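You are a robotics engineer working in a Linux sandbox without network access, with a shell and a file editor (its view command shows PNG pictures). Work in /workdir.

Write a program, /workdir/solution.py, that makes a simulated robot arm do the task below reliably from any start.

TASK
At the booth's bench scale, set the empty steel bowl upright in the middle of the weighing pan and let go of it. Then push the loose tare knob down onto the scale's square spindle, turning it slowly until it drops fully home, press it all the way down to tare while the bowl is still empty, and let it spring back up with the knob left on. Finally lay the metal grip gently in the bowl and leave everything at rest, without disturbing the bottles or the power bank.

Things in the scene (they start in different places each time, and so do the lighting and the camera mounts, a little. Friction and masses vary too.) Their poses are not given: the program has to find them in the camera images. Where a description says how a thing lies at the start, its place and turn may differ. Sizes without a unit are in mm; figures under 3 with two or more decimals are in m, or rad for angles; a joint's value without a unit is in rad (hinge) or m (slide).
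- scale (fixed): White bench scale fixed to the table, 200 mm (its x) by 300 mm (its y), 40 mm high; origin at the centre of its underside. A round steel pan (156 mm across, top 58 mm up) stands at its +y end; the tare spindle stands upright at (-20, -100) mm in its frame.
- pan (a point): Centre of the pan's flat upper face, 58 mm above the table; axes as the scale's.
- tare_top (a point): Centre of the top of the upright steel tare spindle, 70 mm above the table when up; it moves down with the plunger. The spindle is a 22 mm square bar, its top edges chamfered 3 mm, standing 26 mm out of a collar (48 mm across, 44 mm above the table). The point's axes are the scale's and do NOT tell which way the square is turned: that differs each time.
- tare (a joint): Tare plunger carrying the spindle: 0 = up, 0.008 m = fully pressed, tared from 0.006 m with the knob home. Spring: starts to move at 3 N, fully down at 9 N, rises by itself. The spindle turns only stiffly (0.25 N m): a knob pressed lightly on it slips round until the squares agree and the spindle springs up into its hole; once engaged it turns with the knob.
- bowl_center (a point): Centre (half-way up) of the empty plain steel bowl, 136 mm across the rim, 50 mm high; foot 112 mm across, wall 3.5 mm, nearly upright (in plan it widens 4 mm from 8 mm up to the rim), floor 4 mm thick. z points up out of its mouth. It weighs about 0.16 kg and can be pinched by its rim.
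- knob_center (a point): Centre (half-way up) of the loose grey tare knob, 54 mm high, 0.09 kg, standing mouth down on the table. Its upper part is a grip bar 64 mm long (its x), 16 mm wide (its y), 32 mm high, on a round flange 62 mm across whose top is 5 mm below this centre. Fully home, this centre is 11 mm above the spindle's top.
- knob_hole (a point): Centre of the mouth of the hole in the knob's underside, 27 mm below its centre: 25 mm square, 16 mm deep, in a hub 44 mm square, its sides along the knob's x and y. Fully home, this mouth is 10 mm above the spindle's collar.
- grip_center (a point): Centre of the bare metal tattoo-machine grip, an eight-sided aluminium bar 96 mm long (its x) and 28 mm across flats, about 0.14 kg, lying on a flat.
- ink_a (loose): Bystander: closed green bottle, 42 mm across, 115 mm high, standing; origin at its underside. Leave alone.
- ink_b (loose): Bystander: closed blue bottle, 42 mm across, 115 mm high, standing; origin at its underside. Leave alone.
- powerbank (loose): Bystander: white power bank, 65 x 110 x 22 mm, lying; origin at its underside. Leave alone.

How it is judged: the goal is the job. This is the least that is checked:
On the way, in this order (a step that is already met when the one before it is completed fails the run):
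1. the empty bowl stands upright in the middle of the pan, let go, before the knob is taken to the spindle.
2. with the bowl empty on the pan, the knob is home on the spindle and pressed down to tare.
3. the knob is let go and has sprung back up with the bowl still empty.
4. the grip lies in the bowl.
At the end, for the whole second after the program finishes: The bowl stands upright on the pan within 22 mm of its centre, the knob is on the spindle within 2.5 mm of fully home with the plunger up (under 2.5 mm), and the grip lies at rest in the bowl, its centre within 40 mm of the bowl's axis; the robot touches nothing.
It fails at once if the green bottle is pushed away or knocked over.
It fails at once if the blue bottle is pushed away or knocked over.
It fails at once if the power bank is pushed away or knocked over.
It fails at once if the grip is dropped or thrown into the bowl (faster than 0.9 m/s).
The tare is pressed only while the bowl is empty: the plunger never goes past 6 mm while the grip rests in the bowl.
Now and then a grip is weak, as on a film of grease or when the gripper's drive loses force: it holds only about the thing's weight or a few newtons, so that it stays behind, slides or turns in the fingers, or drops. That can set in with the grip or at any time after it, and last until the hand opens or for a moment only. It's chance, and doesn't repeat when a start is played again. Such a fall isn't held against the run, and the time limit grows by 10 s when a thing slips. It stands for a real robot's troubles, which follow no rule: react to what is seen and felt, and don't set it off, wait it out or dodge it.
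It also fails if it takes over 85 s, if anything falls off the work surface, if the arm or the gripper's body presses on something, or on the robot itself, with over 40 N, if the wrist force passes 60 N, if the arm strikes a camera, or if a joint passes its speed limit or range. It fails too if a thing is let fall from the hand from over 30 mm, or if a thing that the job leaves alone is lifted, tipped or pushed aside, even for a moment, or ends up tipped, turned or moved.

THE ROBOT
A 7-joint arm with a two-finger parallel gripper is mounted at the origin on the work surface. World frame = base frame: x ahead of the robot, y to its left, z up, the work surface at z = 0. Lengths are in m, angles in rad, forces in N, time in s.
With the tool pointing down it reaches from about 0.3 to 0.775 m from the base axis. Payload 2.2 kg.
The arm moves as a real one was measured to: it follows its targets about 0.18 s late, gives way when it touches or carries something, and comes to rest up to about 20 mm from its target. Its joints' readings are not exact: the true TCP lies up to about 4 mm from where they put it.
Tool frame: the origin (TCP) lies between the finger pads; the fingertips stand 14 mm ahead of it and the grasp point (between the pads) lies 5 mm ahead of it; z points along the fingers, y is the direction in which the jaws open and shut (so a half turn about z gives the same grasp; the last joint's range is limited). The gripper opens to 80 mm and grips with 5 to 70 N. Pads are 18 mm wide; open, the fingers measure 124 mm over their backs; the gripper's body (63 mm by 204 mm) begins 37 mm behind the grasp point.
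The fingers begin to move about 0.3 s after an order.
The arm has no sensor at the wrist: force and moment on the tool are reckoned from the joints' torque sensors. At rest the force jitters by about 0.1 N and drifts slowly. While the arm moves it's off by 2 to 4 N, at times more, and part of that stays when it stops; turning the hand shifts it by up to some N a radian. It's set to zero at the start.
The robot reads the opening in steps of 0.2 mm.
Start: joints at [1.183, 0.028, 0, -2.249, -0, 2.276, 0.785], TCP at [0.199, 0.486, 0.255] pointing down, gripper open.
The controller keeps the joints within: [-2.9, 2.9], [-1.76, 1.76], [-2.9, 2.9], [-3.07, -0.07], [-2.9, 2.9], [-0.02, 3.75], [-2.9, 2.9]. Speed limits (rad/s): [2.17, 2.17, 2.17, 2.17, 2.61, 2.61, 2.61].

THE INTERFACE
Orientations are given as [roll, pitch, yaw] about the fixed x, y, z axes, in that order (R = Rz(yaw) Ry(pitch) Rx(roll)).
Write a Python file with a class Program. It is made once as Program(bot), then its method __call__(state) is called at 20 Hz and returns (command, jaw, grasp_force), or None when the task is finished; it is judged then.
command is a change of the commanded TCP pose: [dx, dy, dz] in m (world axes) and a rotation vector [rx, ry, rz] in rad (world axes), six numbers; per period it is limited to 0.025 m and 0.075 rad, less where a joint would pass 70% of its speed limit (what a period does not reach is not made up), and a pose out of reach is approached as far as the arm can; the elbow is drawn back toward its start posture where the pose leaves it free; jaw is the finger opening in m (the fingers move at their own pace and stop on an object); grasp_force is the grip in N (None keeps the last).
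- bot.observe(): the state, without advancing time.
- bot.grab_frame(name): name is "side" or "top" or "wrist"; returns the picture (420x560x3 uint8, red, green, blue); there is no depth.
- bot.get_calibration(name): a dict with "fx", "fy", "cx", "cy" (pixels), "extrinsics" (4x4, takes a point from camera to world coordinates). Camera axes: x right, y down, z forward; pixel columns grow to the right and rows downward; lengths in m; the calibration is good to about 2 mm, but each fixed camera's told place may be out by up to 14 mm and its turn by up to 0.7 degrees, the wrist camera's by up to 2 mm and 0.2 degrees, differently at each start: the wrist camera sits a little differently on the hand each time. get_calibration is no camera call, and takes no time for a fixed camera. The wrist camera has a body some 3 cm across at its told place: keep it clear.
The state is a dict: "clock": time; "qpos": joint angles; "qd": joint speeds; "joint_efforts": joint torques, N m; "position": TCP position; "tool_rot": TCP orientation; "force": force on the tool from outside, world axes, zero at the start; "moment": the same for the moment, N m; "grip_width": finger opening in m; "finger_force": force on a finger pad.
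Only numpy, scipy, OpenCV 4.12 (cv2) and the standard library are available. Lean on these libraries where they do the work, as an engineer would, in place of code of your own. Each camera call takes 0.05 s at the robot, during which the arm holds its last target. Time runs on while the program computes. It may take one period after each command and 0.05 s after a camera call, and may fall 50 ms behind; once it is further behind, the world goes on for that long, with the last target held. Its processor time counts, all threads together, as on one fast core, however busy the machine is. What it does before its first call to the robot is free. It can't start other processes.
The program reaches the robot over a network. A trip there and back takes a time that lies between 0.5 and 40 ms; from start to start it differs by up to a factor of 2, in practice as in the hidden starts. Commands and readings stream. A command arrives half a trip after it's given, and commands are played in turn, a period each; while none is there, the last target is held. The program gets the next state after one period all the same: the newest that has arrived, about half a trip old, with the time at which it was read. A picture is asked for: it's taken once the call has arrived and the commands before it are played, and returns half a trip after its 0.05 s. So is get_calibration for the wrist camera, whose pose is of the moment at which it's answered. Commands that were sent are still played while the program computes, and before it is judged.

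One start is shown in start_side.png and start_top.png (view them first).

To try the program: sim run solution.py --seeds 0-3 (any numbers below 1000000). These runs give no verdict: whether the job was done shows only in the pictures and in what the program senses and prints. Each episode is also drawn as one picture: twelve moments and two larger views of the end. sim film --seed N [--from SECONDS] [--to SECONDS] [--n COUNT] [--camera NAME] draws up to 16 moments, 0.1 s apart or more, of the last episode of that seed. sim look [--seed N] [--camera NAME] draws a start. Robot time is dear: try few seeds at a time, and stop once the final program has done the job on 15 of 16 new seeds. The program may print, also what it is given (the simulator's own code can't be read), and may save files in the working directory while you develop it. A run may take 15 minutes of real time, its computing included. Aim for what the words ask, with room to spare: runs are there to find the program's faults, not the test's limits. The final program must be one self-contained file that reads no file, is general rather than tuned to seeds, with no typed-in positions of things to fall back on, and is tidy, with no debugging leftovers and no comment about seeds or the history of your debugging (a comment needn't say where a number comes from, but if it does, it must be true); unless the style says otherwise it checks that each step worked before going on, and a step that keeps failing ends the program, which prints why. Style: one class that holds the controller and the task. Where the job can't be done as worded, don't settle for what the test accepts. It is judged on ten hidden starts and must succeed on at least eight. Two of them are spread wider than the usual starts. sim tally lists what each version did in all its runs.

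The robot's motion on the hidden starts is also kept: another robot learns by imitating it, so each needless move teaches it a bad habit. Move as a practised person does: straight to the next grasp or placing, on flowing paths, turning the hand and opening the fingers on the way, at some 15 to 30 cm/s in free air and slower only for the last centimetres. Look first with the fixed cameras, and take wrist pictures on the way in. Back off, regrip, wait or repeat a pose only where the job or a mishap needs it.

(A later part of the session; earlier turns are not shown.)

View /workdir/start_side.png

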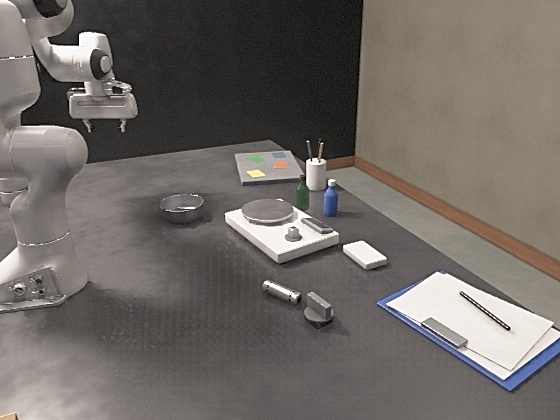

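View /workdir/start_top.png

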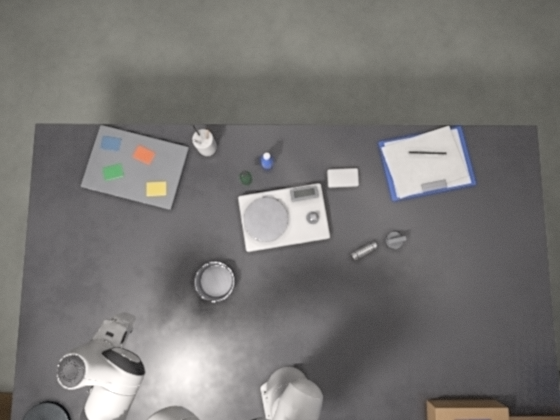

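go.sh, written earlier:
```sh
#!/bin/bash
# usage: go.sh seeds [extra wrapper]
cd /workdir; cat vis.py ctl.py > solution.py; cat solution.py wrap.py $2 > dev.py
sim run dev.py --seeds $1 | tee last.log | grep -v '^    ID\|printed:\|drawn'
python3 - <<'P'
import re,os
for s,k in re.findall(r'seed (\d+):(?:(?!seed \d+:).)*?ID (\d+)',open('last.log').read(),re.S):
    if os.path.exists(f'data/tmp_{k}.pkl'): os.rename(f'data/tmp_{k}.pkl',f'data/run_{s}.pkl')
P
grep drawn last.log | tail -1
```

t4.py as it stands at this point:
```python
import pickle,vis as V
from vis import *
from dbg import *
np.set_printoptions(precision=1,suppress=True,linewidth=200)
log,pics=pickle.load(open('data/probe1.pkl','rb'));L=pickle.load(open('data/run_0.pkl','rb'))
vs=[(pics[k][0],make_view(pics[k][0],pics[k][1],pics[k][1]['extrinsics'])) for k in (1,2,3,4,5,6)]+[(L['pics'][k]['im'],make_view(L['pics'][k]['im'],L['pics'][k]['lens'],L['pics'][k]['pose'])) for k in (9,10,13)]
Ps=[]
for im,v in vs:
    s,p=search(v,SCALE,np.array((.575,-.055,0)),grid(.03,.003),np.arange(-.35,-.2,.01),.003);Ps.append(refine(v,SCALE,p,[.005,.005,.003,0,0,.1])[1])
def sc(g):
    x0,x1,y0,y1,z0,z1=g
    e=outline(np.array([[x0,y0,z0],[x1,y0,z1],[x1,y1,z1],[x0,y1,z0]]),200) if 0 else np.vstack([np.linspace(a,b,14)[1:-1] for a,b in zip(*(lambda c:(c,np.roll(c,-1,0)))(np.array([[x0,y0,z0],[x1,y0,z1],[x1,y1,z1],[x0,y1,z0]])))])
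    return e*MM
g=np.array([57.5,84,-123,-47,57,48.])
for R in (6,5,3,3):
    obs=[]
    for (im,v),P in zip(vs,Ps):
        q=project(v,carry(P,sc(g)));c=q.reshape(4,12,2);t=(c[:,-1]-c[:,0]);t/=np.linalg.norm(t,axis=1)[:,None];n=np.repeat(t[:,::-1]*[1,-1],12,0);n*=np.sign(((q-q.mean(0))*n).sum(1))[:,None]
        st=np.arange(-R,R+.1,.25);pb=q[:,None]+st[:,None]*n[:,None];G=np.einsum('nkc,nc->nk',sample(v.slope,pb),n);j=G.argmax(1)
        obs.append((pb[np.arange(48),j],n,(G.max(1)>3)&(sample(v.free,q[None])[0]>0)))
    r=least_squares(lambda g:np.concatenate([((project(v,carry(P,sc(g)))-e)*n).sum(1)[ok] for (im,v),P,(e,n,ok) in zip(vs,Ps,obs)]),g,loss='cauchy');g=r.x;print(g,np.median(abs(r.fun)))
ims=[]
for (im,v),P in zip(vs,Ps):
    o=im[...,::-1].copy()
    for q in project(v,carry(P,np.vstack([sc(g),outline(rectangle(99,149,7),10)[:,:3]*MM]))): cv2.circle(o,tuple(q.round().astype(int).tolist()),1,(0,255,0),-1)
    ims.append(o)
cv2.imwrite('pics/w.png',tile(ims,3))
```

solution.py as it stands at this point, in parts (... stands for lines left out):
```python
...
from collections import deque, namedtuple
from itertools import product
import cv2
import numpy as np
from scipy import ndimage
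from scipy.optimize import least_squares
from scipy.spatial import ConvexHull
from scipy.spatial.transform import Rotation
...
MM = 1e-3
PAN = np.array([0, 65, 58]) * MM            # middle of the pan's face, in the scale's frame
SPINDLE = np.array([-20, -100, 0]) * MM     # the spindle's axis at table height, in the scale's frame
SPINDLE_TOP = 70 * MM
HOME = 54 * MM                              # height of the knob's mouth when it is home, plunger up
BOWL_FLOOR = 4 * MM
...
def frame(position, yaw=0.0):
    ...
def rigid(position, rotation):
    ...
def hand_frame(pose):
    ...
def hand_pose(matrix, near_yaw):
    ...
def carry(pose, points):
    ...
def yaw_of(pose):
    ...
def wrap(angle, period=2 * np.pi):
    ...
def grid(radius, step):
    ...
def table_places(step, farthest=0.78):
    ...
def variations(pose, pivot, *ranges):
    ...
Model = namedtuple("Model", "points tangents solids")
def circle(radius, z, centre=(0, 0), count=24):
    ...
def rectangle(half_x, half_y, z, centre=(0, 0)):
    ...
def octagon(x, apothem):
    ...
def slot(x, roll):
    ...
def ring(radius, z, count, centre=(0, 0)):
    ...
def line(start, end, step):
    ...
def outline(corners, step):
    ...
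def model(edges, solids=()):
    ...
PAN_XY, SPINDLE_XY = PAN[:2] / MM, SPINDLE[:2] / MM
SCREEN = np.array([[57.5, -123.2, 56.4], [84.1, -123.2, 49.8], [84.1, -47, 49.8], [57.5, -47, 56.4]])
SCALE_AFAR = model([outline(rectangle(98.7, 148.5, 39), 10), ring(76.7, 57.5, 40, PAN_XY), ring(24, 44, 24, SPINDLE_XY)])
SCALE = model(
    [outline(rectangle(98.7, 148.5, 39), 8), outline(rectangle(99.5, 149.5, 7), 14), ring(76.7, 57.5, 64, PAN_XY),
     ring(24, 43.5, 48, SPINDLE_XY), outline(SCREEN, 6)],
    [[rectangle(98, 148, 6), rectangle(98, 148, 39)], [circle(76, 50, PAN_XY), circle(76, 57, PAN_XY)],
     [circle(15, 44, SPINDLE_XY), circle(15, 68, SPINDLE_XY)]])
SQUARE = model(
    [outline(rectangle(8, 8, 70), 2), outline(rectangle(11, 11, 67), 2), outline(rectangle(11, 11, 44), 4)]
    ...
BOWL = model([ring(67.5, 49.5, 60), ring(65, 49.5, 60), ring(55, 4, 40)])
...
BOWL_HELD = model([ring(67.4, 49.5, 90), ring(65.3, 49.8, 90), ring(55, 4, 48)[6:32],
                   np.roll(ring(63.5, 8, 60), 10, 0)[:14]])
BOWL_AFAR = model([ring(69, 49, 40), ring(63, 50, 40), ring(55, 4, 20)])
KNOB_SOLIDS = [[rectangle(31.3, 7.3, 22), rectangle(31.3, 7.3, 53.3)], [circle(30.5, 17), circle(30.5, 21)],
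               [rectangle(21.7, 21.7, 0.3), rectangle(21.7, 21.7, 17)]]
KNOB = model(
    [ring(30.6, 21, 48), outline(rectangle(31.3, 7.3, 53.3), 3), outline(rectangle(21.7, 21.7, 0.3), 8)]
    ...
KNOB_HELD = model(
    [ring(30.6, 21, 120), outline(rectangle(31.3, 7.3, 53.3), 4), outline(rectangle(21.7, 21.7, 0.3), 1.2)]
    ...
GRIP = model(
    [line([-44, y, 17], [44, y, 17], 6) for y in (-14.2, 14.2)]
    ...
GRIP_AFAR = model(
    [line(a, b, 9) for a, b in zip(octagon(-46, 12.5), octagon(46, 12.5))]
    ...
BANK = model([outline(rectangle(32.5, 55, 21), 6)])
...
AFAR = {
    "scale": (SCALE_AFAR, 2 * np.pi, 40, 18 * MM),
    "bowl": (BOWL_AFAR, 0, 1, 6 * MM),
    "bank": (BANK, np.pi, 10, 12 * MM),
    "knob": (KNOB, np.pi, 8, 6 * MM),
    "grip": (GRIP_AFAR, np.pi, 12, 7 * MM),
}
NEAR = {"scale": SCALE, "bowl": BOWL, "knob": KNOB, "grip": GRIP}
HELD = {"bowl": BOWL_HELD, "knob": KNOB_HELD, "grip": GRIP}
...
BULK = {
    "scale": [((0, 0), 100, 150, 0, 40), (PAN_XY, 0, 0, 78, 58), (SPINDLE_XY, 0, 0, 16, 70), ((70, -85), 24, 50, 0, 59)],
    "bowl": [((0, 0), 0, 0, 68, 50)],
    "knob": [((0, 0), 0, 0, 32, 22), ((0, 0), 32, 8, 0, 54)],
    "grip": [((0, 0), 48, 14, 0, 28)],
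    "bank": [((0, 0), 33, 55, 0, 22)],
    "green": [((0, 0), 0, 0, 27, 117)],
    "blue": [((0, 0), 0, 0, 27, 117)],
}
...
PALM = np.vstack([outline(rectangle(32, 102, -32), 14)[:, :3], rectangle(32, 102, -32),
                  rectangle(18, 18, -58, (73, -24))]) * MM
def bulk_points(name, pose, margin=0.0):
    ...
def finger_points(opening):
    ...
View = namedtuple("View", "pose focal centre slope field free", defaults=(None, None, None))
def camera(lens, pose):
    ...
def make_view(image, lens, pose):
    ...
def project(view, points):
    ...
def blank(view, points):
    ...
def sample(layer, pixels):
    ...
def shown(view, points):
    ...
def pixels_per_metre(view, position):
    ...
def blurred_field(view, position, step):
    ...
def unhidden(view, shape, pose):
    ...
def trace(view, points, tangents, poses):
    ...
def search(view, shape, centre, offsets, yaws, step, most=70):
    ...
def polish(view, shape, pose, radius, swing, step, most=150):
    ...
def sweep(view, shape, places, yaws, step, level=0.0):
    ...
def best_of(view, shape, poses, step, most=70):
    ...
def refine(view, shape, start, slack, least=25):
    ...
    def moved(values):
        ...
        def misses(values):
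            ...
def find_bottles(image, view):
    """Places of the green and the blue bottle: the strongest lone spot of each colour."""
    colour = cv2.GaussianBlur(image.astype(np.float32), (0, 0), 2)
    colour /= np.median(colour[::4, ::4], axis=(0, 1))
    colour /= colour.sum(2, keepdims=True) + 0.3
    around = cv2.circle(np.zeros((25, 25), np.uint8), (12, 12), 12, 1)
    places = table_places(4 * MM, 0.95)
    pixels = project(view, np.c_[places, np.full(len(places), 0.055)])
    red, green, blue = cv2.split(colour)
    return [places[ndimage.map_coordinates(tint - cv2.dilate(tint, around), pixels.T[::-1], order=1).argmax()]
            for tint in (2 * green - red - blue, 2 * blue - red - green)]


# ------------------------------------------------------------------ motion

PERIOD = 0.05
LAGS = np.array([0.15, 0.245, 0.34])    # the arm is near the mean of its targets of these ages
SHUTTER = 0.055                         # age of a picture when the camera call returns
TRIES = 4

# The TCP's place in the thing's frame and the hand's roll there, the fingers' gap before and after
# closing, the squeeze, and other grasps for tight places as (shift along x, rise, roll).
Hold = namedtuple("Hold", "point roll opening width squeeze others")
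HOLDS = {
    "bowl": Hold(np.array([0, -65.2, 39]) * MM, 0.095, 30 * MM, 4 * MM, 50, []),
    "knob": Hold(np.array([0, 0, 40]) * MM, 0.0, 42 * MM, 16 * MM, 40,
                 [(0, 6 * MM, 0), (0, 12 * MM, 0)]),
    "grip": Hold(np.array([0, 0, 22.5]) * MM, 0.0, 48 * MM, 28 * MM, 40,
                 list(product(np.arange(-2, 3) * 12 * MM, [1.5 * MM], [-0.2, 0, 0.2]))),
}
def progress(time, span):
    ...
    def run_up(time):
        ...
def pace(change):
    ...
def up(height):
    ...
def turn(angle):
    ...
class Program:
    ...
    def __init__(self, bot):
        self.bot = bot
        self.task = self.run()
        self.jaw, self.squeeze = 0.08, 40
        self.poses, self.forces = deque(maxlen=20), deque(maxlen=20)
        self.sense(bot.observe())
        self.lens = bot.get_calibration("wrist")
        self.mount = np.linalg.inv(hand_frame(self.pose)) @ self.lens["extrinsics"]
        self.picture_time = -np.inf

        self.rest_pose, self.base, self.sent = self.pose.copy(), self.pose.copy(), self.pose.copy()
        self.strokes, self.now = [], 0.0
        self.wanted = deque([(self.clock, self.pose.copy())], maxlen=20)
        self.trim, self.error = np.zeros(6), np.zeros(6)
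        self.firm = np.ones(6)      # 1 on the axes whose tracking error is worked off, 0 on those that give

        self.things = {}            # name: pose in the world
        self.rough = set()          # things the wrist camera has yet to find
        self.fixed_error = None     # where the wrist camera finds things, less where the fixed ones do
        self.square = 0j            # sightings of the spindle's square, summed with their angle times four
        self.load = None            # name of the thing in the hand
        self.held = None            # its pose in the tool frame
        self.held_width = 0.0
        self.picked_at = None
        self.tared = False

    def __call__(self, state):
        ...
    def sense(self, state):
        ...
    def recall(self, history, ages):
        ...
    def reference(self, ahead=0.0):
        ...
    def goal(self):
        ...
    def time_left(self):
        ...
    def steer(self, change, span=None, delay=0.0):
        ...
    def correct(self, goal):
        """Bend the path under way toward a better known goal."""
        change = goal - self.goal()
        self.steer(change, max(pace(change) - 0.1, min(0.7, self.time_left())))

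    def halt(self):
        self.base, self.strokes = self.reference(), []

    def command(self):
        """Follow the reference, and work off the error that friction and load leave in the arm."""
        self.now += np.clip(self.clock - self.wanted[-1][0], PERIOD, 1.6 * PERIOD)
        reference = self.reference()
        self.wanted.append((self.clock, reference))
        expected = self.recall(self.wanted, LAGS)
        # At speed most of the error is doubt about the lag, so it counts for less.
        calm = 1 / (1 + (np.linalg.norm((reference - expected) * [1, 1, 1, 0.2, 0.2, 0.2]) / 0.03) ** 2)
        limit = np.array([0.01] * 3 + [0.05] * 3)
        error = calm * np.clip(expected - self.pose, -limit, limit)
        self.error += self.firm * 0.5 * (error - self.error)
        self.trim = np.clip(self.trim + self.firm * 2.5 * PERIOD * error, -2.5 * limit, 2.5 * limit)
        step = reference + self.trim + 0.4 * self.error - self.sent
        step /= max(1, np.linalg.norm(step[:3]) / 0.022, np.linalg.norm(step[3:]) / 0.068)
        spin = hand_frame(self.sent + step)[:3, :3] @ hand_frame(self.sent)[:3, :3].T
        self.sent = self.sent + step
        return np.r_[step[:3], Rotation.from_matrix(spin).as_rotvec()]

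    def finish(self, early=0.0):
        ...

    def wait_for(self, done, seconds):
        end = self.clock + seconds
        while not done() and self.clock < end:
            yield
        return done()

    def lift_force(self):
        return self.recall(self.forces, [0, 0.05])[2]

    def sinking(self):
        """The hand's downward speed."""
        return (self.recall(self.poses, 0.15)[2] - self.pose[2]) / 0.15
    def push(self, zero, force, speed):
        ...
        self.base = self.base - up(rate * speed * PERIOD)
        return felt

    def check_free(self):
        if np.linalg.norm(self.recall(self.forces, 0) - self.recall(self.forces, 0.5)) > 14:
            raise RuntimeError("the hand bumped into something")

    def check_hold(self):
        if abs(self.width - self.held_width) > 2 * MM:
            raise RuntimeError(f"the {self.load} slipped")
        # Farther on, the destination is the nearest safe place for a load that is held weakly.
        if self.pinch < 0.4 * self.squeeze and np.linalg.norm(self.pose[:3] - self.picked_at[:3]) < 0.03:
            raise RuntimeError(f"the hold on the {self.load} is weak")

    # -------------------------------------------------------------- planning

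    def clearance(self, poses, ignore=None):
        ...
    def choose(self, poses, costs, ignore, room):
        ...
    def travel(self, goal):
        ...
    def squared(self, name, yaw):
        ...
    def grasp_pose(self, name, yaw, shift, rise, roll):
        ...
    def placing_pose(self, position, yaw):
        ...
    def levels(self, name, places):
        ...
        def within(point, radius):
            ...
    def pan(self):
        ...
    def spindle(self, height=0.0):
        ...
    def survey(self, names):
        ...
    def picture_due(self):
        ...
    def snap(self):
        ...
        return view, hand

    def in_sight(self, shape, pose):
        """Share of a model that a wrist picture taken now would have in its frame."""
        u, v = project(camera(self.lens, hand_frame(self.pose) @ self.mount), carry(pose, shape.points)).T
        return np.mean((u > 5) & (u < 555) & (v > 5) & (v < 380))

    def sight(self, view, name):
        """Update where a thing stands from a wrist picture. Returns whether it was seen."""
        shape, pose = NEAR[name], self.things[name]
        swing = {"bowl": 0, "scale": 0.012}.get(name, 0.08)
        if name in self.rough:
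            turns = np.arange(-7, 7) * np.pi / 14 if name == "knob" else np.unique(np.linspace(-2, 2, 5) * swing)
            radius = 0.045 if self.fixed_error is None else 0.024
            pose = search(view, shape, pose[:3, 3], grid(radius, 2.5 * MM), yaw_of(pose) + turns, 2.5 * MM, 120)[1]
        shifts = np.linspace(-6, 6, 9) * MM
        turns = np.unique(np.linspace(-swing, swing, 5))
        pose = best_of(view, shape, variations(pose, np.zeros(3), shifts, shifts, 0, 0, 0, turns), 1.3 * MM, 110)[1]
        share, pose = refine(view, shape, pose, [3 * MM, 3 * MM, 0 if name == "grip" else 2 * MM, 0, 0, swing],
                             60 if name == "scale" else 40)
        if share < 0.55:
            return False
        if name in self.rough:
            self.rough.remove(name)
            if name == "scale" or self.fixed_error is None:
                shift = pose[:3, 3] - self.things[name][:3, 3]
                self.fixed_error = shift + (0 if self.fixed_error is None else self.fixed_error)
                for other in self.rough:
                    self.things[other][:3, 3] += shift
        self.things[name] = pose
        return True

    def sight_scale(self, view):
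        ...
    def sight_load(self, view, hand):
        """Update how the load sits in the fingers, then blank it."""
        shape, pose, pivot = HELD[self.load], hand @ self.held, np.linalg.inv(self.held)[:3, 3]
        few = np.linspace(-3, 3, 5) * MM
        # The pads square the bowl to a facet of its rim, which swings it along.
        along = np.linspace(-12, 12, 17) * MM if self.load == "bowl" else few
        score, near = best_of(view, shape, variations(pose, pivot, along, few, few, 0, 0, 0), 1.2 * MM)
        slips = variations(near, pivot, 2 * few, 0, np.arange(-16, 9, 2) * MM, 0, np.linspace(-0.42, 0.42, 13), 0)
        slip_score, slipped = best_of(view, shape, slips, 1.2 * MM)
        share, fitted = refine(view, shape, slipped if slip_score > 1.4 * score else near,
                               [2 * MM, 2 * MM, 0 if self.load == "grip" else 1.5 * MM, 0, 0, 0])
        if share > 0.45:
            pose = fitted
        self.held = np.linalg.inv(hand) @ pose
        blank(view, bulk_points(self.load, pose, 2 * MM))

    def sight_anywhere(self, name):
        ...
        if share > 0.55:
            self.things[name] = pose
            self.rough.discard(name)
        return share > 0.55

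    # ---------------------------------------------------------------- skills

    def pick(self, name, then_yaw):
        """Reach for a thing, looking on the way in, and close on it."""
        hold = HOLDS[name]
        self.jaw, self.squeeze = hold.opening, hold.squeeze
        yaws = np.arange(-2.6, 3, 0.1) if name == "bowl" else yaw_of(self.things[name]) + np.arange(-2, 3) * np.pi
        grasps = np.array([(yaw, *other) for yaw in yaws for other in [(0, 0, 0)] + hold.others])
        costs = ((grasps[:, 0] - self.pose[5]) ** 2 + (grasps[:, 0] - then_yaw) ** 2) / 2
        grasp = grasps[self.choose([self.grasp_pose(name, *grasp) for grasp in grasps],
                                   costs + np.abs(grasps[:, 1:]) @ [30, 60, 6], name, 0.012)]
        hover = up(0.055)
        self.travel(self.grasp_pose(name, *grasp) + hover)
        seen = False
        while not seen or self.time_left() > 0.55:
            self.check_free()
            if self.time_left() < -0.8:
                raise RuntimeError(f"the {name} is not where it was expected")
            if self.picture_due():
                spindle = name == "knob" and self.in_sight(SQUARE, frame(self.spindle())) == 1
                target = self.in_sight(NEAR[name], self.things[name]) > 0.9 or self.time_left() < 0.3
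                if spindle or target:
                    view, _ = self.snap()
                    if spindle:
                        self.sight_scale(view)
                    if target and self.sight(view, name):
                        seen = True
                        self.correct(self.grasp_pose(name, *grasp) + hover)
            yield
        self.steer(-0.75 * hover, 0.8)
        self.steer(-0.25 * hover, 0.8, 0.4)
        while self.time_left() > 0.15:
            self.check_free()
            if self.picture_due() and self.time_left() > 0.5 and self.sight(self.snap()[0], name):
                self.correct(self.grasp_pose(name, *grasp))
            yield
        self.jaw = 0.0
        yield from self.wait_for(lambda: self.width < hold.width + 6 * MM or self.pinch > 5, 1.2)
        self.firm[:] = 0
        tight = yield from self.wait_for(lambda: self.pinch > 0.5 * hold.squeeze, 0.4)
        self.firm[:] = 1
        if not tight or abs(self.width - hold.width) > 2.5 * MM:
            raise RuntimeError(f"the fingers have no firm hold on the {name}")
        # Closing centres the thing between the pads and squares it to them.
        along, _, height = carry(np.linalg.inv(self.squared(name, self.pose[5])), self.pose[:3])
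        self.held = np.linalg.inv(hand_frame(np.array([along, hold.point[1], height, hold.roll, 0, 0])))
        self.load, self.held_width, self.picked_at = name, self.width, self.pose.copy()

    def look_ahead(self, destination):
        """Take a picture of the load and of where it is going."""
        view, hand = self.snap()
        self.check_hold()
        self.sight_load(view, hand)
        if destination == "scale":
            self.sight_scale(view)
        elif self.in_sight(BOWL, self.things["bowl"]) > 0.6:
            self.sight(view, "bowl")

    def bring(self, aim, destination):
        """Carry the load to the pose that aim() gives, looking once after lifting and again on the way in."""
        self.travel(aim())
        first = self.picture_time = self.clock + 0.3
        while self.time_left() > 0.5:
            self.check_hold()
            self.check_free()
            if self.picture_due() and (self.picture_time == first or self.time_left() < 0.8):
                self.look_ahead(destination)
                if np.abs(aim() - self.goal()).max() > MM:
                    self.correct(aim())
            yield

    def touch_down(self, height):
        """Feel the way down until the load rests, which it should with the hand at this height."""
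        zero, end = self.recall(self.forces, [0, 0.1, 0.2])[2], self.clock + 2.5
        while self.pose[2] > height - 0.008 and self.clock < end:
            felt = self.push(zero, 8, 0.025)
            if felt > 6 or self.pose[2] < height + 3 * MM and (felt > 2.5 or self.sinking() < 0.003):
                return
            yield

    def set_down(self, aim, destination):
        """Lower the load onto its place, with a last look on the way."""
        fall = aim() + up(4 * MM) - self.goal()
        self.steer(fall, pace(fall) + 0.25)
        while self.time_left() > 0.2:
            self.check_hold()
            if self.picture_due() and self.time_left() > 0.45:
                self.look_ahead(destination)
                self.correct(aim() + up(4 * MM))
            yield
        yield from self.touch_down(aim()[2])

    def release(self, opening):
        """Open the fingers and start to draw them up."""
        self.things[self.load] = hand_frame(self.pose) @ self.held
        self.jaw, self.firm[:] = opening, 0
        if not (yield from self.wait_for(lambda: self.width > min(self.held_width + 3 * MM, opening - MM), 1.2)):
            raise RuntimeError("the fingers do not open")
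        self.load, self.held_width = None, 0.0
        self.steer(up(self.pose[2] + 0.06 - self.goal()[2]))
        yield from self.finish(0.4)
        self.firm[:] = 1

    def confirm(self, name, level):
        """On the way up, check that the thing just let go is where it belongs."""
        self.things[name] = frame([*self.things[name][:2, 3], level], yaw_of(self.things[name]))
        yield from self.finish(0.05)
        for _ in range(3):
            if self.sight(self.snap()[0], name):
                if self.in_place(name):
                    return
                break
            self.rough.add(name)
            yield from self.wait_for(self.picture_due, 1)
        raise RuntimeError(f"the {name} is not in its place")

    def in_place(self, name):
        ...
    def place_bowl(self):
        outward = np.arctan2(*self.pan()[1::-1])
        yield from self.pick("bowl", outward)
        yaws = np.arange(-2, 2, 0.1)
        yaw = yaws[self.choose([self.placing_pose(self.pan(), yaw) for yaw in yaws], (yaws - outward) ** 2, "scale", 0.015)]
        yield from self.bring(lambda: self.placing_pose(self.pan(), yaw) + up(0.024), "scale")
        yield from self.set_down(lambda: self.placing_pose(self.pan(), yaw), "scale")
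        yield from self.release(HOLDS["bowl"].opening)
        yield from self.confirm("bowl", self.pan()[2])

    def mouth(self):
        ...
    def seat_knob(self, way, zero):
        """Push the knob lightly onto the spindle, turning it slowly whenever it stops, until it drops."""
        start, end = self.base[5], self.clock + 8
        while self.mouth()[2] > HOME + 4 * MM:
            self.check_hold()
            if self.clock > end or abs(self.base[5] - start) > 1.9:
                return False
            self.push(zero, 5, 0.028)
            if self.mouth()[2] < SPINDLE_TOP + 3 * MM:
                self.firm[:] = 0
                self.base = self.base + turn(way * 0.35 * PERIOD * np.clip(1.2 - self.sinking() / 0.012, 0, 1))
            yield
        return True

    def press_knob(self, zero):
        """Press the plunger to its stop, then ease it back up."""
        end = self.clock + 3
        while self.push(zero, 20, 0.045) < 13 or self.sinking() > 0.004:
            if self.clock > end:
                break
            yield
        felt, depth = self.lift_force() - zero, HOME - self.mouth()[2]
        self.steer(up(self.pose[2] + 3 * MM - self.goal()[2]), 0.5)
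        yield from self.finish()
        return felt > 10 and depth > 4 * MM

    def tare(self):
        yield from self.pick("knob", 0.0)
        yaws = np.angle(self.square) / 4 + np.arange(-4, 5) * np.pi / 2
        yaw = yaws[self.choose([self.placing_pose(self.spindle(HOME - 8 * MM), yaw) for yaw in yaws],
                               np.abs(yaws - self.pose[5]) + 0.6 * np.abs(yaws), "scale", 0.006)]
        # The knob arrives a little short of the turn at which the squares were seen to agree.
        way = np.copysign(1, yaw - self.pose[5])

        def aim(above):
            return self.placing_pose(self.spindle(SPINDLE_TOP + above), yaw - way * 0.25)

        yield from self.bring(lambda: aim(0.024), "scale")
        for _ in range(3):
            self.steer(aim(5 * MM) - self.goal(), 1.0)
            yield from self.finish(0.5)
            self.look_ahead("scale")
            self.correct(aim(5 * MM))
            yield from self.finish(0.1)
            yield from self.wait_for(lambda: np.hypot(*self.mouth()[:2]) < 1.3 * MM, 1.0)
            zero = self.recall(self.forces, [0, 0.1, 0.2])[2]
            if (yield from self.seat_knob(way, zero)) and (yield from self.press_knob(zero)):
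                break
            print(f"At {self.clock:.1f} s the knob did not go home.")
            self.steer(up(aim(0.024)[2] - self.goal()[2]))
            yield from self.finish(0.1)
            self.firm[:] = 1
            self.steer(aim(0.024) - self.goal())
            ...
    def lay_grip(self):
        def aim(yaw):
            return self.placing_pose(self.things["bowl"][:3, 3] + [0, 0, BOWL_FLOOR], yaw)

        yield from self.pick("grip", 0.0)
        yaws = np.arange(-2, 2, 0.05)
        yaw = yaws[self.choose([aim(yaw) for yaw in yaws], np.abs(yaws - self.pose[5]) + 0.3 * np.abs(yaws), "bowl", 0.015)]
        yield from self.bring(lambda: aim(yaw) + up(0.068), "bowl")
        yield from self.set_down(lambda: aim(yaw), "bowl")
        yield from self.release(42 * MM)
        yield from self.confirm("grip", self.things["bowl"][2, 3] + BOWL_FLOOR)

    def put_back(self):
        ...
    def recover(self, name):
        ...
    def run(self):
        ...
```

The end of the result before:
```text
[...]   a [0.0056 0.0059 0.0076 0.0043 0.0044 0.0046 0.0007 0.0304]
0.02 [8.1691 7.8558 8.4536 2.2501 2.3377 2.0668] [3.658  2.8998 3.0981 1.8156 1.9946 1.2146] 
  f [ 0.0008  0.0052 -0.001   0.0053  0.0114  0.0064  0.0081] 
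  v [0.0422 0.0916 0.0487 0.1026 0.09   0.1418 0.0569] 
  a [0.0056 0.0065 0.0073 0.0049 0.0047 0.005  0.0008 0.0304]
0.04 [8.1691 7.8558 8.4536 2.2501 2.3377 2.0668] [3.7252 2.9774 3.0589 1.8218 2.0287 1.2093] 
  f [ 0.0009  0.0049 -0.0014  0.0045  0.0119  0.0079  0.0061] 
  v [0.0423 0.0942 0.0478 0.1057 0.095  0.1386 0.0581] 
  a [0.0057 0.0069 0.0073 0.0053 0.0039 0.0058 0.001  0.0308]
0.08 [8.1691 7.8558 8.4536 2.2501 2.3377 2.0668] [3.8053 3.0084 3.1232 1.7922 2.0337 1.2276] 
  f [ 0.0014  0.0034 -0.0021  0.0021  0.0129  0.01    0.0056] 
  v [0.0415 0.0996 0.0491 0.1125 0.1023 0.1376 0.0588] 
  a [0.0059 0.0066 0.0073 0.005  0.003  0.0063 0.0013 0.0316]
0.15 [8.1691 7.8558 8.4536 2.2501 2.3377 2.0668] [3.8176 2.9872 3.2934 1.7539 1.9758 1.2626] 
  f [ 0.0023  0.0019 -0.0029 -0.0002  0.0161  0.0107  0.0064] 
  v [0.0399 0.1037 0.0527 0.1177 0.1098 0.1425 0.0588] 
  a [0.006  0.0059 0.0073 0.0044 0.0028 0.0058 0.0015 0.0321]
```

```bash
cd /workdir; cat > ident4.py <<'E'
import pickle,numpy as np,sys,cv2
exec(open('ident.py').read().split('runs=[]')[0])
K=pickle.load(open(f'data/run_0.pkl','rb'))['ticks']
S=[k['st'] for k in K];t=np.array([s['clock'] for s in S]);C=np.array([k['sent'] for k in K])
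at=lambda d:np.array([np.interp(t-d,t,c) for c in C.T]).T
Cd=(at(.15)+at(.245)+at(.34))/3
E=np.array([np.r_[c[:3]-s['position'],(Ro.from_euler('xyz',c[3:]+[np.pi,0,0])*Ro.from_euler('xyz',s['tool_rot']).inv()).as_rotvec()] for s,c in zip(S,Cd)])
idx=[0,1,3,4,5,6];DQ=np.array([np.linalg.solve(jac(s)[:,idx],e) for s,e in zip(S,E)]);QD=np.array([s['qd'] for s in S])[:,idx]
im=np.full((1500,1900,3),255,'u1')
for j in range(6):
    y0=125+250*j
    for g in(-.02,0,.02): cv2.line(im,(0,int(y0+g*3000)),(1900,int(y0+g*3000)),(200,200,200) if g else (0,0,0))
    cv2.putText(im,'j%d'%(idx[j]+1),(5,y0-90),0,.8,(0,0,0))
    for y,c in((DQ[:,j]*3000,(0,0,255)),(QD[:,j]*200,(255,0,0))): cv2.polylines(im,[np.c_[t*72,y0-y].astype(np.int32)],False,c,2)
cv2.imwrite('pics/w.png',im)
E
python3 ident4.py
```

View /workdir/pics/w.png

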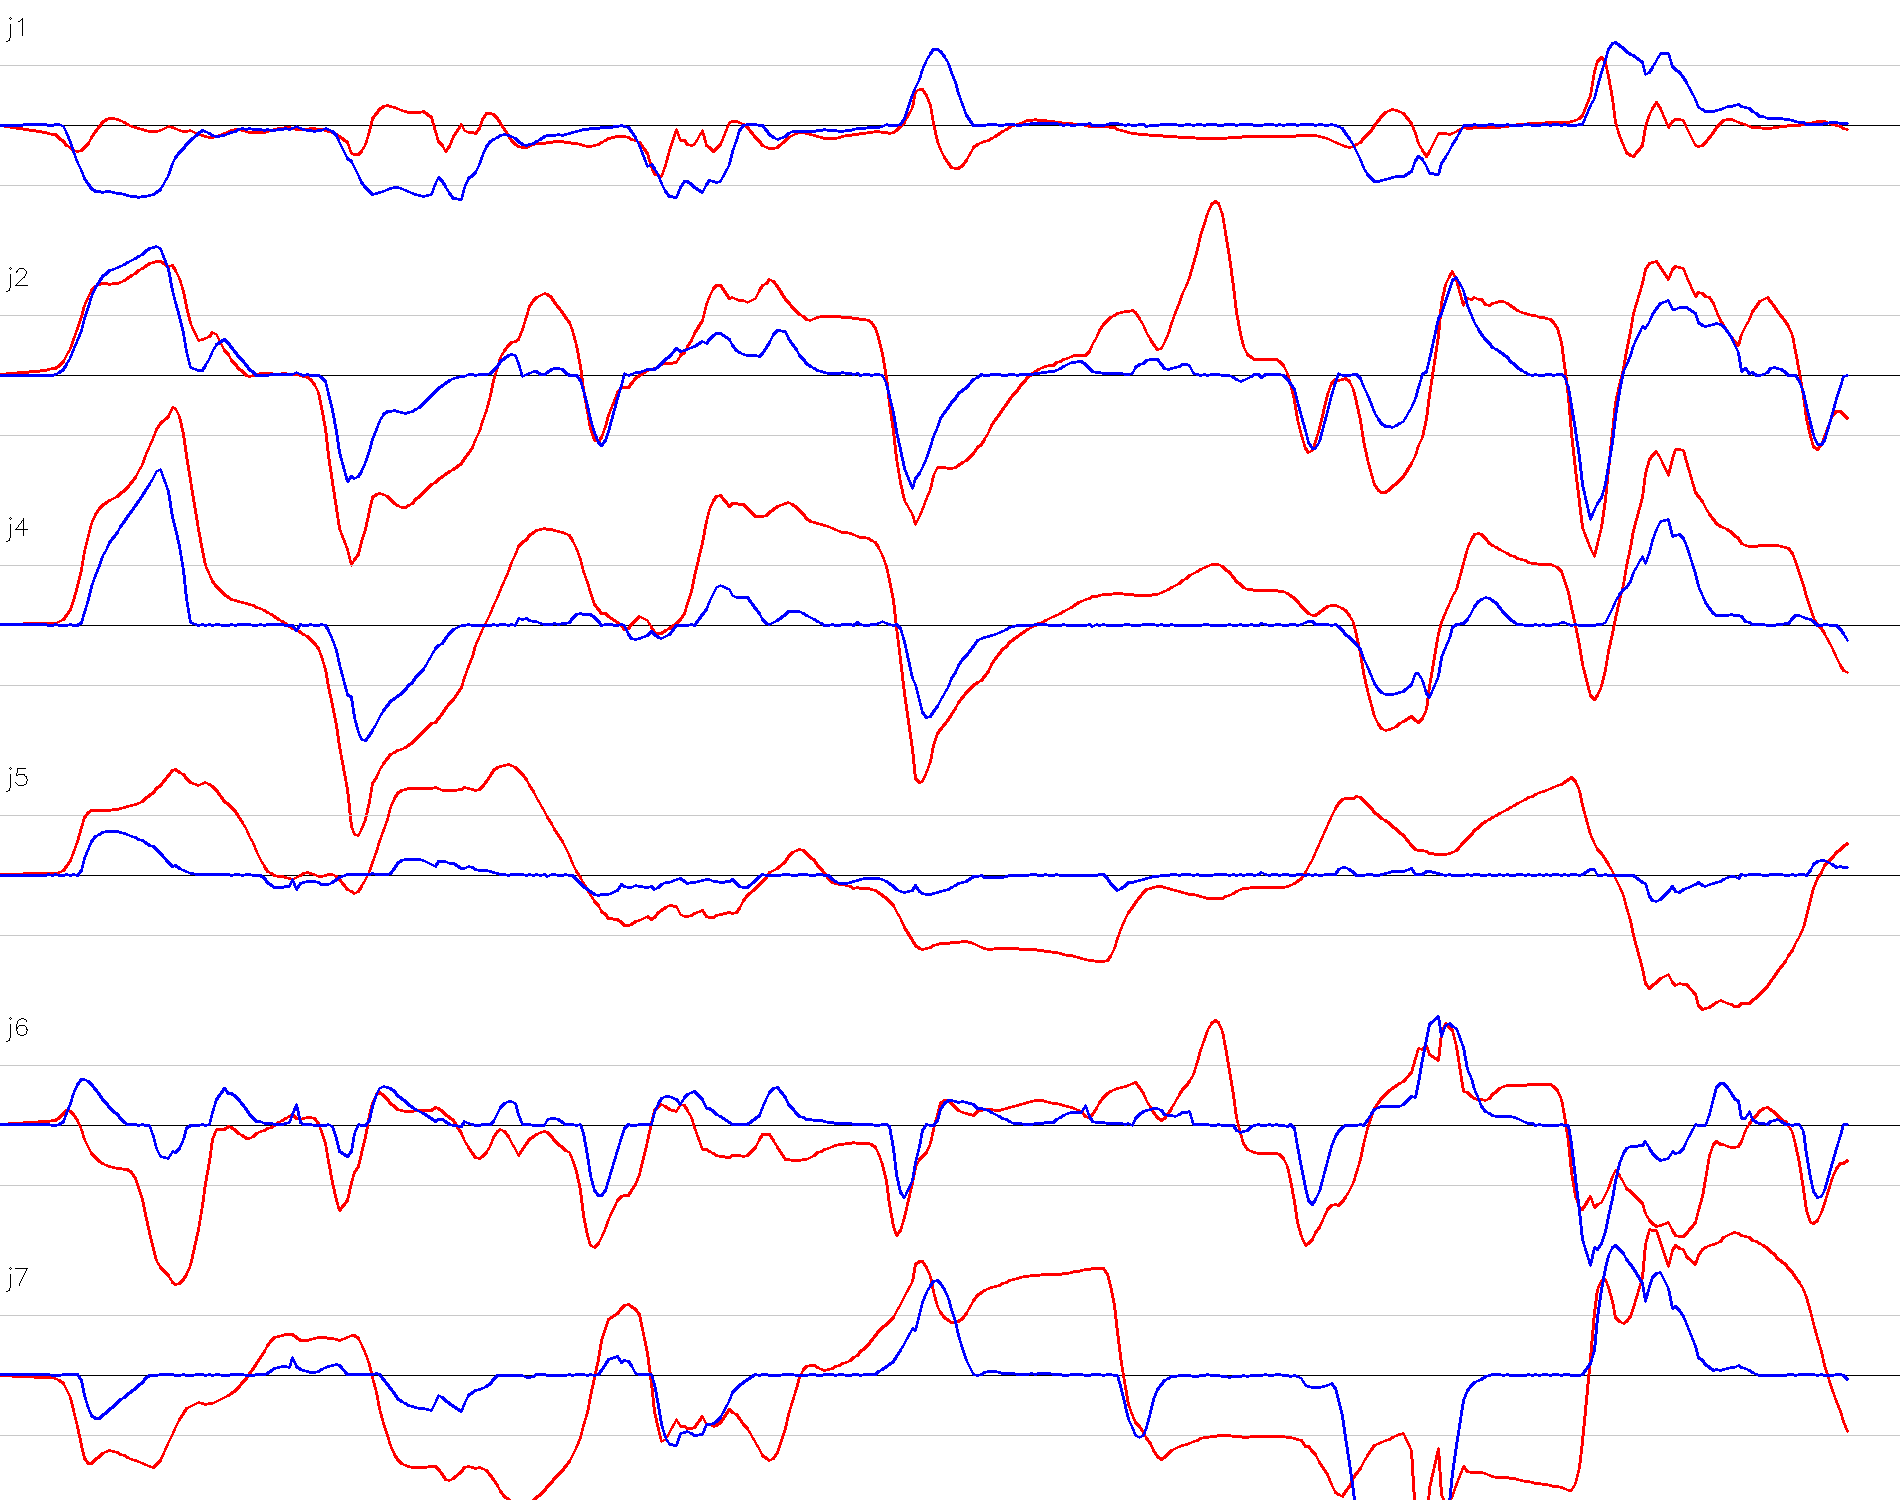

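```bash
cd /workdir; cat > ident5.py <<'E'
import pickle,numpy as np,sys
np.set_printoptions(precision=4,suppress=True,linewidth=200)
D=[]
for sd in sys.argv[1:]:
    K=pickle.load(open(f'data/run_{sd}.pkl','rb'))['ticks']
    t=np.array([k['st']['clock'] for k in K]);P=np.array([k['st']['position'] for k in K]);C=np.array([k['sent'][:3] for k in K])
    ok=np.array([not any(w.startswith(('seat','press','touch','release')) for w in k['where']) for k in K])
    m=np.array([{'bowl':.16,'knob':.09,'grip':.14,None:0}[k['load']] for k in K])
    at=lambda d:np.array([np.interp(t-d,t,c) for c in C.T]).T
    X=(at(.15)+at(.245)+at(.34))/3;r=np.hypot(*X[:,:2].T)
    D.append((t,np.hypot(r-.088,X[:,2]-.127),X[:,2],np.hypot(*P[:,:2].T)-r,P[:,2]-X[:,2],ok,m))
def play(x,d):
    h=np.zeros(len(x))
    for i in range(1,len(x)): h[i]=np.clip(h[i-1]+(x[i]-x[i-1])/d,-1,1)
    return h
for d in(.004,.007,.01,.015,.02):
  for dz in (.004,):
    A=np.vstack([np.c_[play(rho,d)*.01,np.gradient(rho,t),play(z,dz)*.01,np.gradient(z,t),m*.1,np.ones(len(t))*.01][ok] for t,rho,z,er,ez,ok,m in D]);Y=np.vstack([np.c_[er,ez][ok] for t,rho,z,er,ez,ok,m in D])
    x=np.linalg.lstsq(A,Y,rcond=None)[0];print(d,Y.std(0)*1e3,(A@x-Y).std(0)*1e3,x.T[0],x.T[1])
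E
python3 ident5.py 0
```

```text
0.004 [7.1712 5.3907] [2.4889 2.6257] [-0.4022 -0.044   0.2847 -0.007   0.0074 -0.156 ] [ 0.1037  0.0064 -0.1697 -0.0339 -0.0983 -0.2367]
0.007 [7.1712 5.3907] [2.4854 2.5563] [-0.4399 -0.0434  0.2396 -0.0011 -0.0147 -0.1179] [ 0.154   0.0024 -0.1468 -0.0368 -0.0866 -0.2486]
0.01 [7.1712 5.3907] [2.6801 2.5356] [-0.4163 -0.0466  0.2154  0.0023  0.0058 -0.1161] [ 0.1691  0.0013 -0.1302 -0.039  -0.0913 -0.2506]
0.015 [7.1712 5.3907] [2.9958 2.596 ] [-0.3325 -0.0564  0.2374 -0.0013  0.0308 -0.1427] [ 0.1334  0.0054 -0.1398 -0.0375 -0.1016 -0.2398]
0.02 [7.1712 5.3907] [3.2169 2.6414] [-0.247  -0.0655  0.2713 -0.0057  0.0388 -0.1529] [ 0.0968  0.0093 -0.1542 -0.0356 -0.1049 -0.2358]
```

```bash
cd /workdir; cat > ed.py <<'E'
class F:
    def __init__(s,p): s.p=p; s.s=open(p).read()
    def rep(s,a,b):
        assert s.s.count(a)==1,(s.s.count(a),a)
        s.s=s.s.replace(a,b)
    def between(s,a,b,new):
        i=s.s.index(a);j=s.s.index(b,i);s.s=s.s[:i]+new+s.s[j:]
    def save(s): open(s.p,'w').write(s.s)
E
python3 - <<'E'
from ed import F
f=F('ctl.py');rep,between=f.rep,f.between
between('    def command(self):','        # At speed most','''    def drag(self, before, after):
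        """Offset of the target that makes up for joint friction, which is greatest in the elbow."""
        stretch = [np.hypot(np.hypot(*pose[:2]) - 0.088, pose[2] - 0.127) for pose in (before, after)]
        moved = np.array([stretch[1] - stretch[0], after[2] - before[2]])
        self.heading = np.clip(self.heading + moved / (4 * MM), -1, 1)
        outward, upward = np.array([[4.4, -2.4], [-1.0, 1.5]]) @ self.heading * MM + 0.04 * moved / PERIOD
        return np.r_[outward * after[:2] / np.hypot(*after[:2]), upward, 0, 0, 0]

    def command(self):
        """Follow the reference, and work off the error that friction and load leave in the arm."""
        # Time lost to a picture is made up over the next periods.
        self.owed = min(self.owed + max(self.clock - self.wanted[-1][0], PERIOD), 3 * PERIOD)
        advance = min(self.owed, 1.4 * PERIOD)
        self.now, self.owed = self.now + advance, self.owed - advance
        reference = self.reference()
        drag = self.drag(self.wanted[-1][1], reference)
        self.wanted.append((self.clock, reference))
        expected = self.recall(self.wanted, LAGS)
''')
rep("step = reference + self.trim","step = reference + drag + self.trim")
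rep("self.strokes, self.now = [], 0.0","self.strokes, self.now, self.owed = [], 0.0, 0.0\n        self.heading = np.zeros(2)  # which way the arm last moved: outward and upward, each -1 to 1")
rep("self.firm * 2.5 * PERIOD","self.firm * 3 * PERIOD")
rep('''    def lift_force''','''    def off_line(self):
        """How far beside its goal the hand will be when it has caught up with the reference."""
        off = self.pose - self.recall(self.wanted, LAGS) + self.reference() - self.goal()
        return np.hypot(*off[:2]) + 0.03 * abs(off[5])

    def lift_force''')
rep('''    def check_hold(self):
''','''    def check_hold(self):
        if not self.load:
            return
''')
# load sighting
between('        shape, pose, pivot = HELD','        self.held = np.linalg.inv(hand) @ pose','''        shape, pose, pivot = HELD[self.load], hand @ self.held, np.linalg.inv(self.held)[:3, 3]
        few = np.linspace(-3, 3, 5) * MM
        # The pads square the bowl to a facet of its rim, which swings it along.
        along = np.linspace(-12, 12, 17) * MM if self.load == "bowl" else few
        score, near = best_of(view, shape, variations(pose, pivot, along, few, 0, 0, 0, 0), 1.2 * MM)
        slips = variations(near, pivot, 2 * few, 0, np.arange(-16, 9, 2) * MM, 0, np.linspace(-0.42, 0.42, 13), 0)
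        slip_score, slipped = best_of(view, shape, slips, 1.2 * MM)
        share, fitted = refine(view, shape, slipped if slip_score > 1.4 * score else near,
                               [2 * MM, 2 * MM, 0.5 * MM if self.load == "knob" else 0, 0, 0, 0])
        if share > 0.45:
            pose = fitted
''')
rep('60 if name == "scale" else 40)','50 if name == "scale" else 40)')
between('        hover = up(0.055)','        self.jaw = 0.0\n','''
        def aim():
            return self.grasp_pose(name, *grasp)

        hover = up(0.06)
        self.travel(aim() + hover)
        seen = False
        while not seen or self.time_left() > 0.6:
            self.check_free()
            if self.time_left() < -0.8:
                raise RuntimeError(f"the {name} is not where it was expected")
            if self.picture_due():
                spindle = name == "knob" and self.spindle_in_sight()
                target = not seen and (self.in_sight(NEAR[name], self.things[name]) > 0.9 or self.time_left() < 0.3)
                if spindle or target:
                    view, _ = self.snap()
                    if spindle:
                        self.sight_scale(view)
                    if target and self.sight(view, name):
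                        seen = True
                        self.correct(aim() + hover)
            yield
        yield from self.line_up(aim, hold.entry, 6 * MM, lambda: self.sight(self.snap()[0], name))
        self.steer(up(-hold.entry), 0.85)
        while self.time_left() > 0.05:
            self.check_free()
            yield
''')
rep('''    def pick(self''','''    def line_up(self, aim, above, within, look):
        """Sink to a height above aim(), with a last look, until the hand is in line with it."""
        self.steer(aim() + up(above) - self.goal())
        looked, end = False, self.clock + 2.2
        while self.time_left() > 0.45 or (not looked or self.off_line() > within) and self.clock < end:
            self.check_hold()
            self.check_free()
            if not looked and np.hypot(*(self.pose - self.goal())[:2]) < 5 * within and self.picture_due():
                look()
                looked = True
                self.correct(aim() + up(above))
            yield

    def pick(self''')
rep('''    def sight(self, view, name):''','''    def spindle_in_sight(self):
        """Whether the spindle's square would show clear of the fingers."""
        top = project(camera(self.lens, hand_frame(self.pose) @ self.mount), self.spindle(SPINDLE_TOP))
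        return 60 < top[0] < 480 and 40 < top[1] < 300

    def sight(self, view, name):''')
rep('"point roll opening width squeeze others"','"point roll entry opening width squeeze others"')
rep("0.095, 30 * MM,","0.095, 32 * MM, 30 * MM,");rep("0.0, 42 * MM,","0.0, 34 * MM, 42 * MM,");rep("0.0, 48 * MM,","0.0, 27 * MM, 50 * MM,")
rep('''and the hand's roll there, the fingers' gap before and after
# closing, the squeeze,''','''and the hand's roll there, the height above that at which the
# fingertips just clear the thing, the fingers' gap before and after closing, the squeeze,
#''')
rep("while self.time_left() > 0.5:\n            self.check_hold()","while self.time_left() > 0.55:\n            self.check_hold()")
rep("(self.picture_time == first or self.time_left() < 0.8)","self.picture_time == first")
rep('''                if np.abs(aim() - self.goal()).max() > MM:
                    self.correct(aim())''','''                self.correct(aim())''')
between('    def look_ahead','    def touch_down','''    def look_ahead(self, destination):
        """Take a picture of the load and of where it is going."""
        view, hand = self.snap()
        self.check_hold()
        self.sight_load(view, hand)
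        if destination == "scale":
            self.sight_scale(view)
        elif destination == "bowl":
            self.sight(view, "bowl")

    def bring(self, aim):
        """Carry the load to the pose that aim() gives, with a look at how it sits once it is lifted."""
        self.travel(aim())
        looked, lifted = False, self.clock + 0.55
        while self.time_left() > 0.55:
            self.check_hold()
            self.check_free()
            if not looked and self.clock > lifted:
                self.look_ahead(None)
                looked = True
                self.correct(aim())
            yield

''')
between('    def set_down','    def release','''    def set_down(self, aim):
        """Lower the load to the pose that aim() gives, the last centimetre by feel."""
        fall = aim() + up(0.01) - self.goal()
        self.steer(fall, pace(fall) + 4 * abs(fall[2]))
        while self.pose[2] > aim()[2] + 0.022:
            self.check_hold()
            self.check_free()
            if self.time_left() < 0:
                break
            yield
        yield from self.touch_down(aim()[2])

''')
rep("yield from self.finish(0.05)\n        for _ in range(3):","yield from self.finish(0.25)\n        for _ in range(4):")
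between('        yield from self.bring(lambda: self.placing_pose(self.pan()','        yield from self.release(HOLDS["bowl"]','''
        def aim():
            return self.placing_pose(self.pan(), yaw)

        yield from self.bring(lambda: aim() + up(0.028))
        yield from self.line_up(aim, 0.013, 5 * MM, lambda: self.look_ahead("scale"))
        yield from self.touch_down(aim()[2])
''')
between('        def aim(above):','            zero = self.recall(self.forces, [0, 0.1, 0.2])[2]\n            if (yield','''        def aim():
            return self.placing_pose(self.spindle(SPINDLE_TOP), yaw - way * 0.25)

        hover = up(0.024)
        yield from self.bring(lambda: aim() + hover)
        for _ in range(3):
            yield from self.line_up(aim, 9 * MM, 1.6 * MM, lambda: self.look_ahead("scale"))
''')
rep("self.steer(up(aim(0.024)[2] - self.goal()[2]))","self.steer(up((aim() + hover - self.goal())[2]))")
rep("self.steer(aim(0.024) - self.goal())","self.steer(aim() + hover - self.goal())")
rep("SPINDLE_TOP + 3 * MM:","SPINDLE_TOP + MM:")
rep("self.pose[2] + 3 * MM - self.goal()[2]), 0.5)\n        yield from self.finish()","self.pose[2] + 5 * MM - self.goal()[2]), 0.45)\n        yield from self.finish(0.05)")
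between('        yield from self.bring(lambda: aim(yaw)','        yield from self.release(42','''        yield from self.bring(lambda: aim(yaw) + up(0.072))
        yield from self.line_up(lambda: aim(yaw), 0.053, 6 * MM, lambda: self.look_ahead("bowl"))
        yield from self.set_down(lambda: aim(yaw))
''')
f.save()
E
./go.sh 1-4
```

```text
seed 1: ran (27.58 s, 0.78 s of it while the program computed)
  peaks (forces smoothed over 0.04 s; joint_speed as a share of its limit): {'wrist_N': 13.54, 'joint_speed': 0.4}
    Done.
seed 2: ran (27.76 s, 0.44 s of it while the program computed)
  peaks (forces smoothed over 0.04 s; joint_speed as a share of its limit): {'wrist_N': 16.14, 'joint_speed': 0.48}
    Done.
seed 3: ran (39.45 s, 0.49 s of it while the program computed)
  peaks (forces smoothed over 0.04 s; joint_speed as a share of its limit): {'wrist_N': 15.42, 'joint_speed': 0.43}
    At 19.6 s the knob did not go home.
    Done.
seed 4: ran (28.94 s, 0.57 s of it while the program computed)
  peaks (forces smoothed over 0.04 s; joint_speed as a share of its limit): {'wrist_N': 19.44, 'joint_speed': 0.61}
    Done.
4 run
seed 4 drawn, picture: /workdir/pics/film_35_4.png
```

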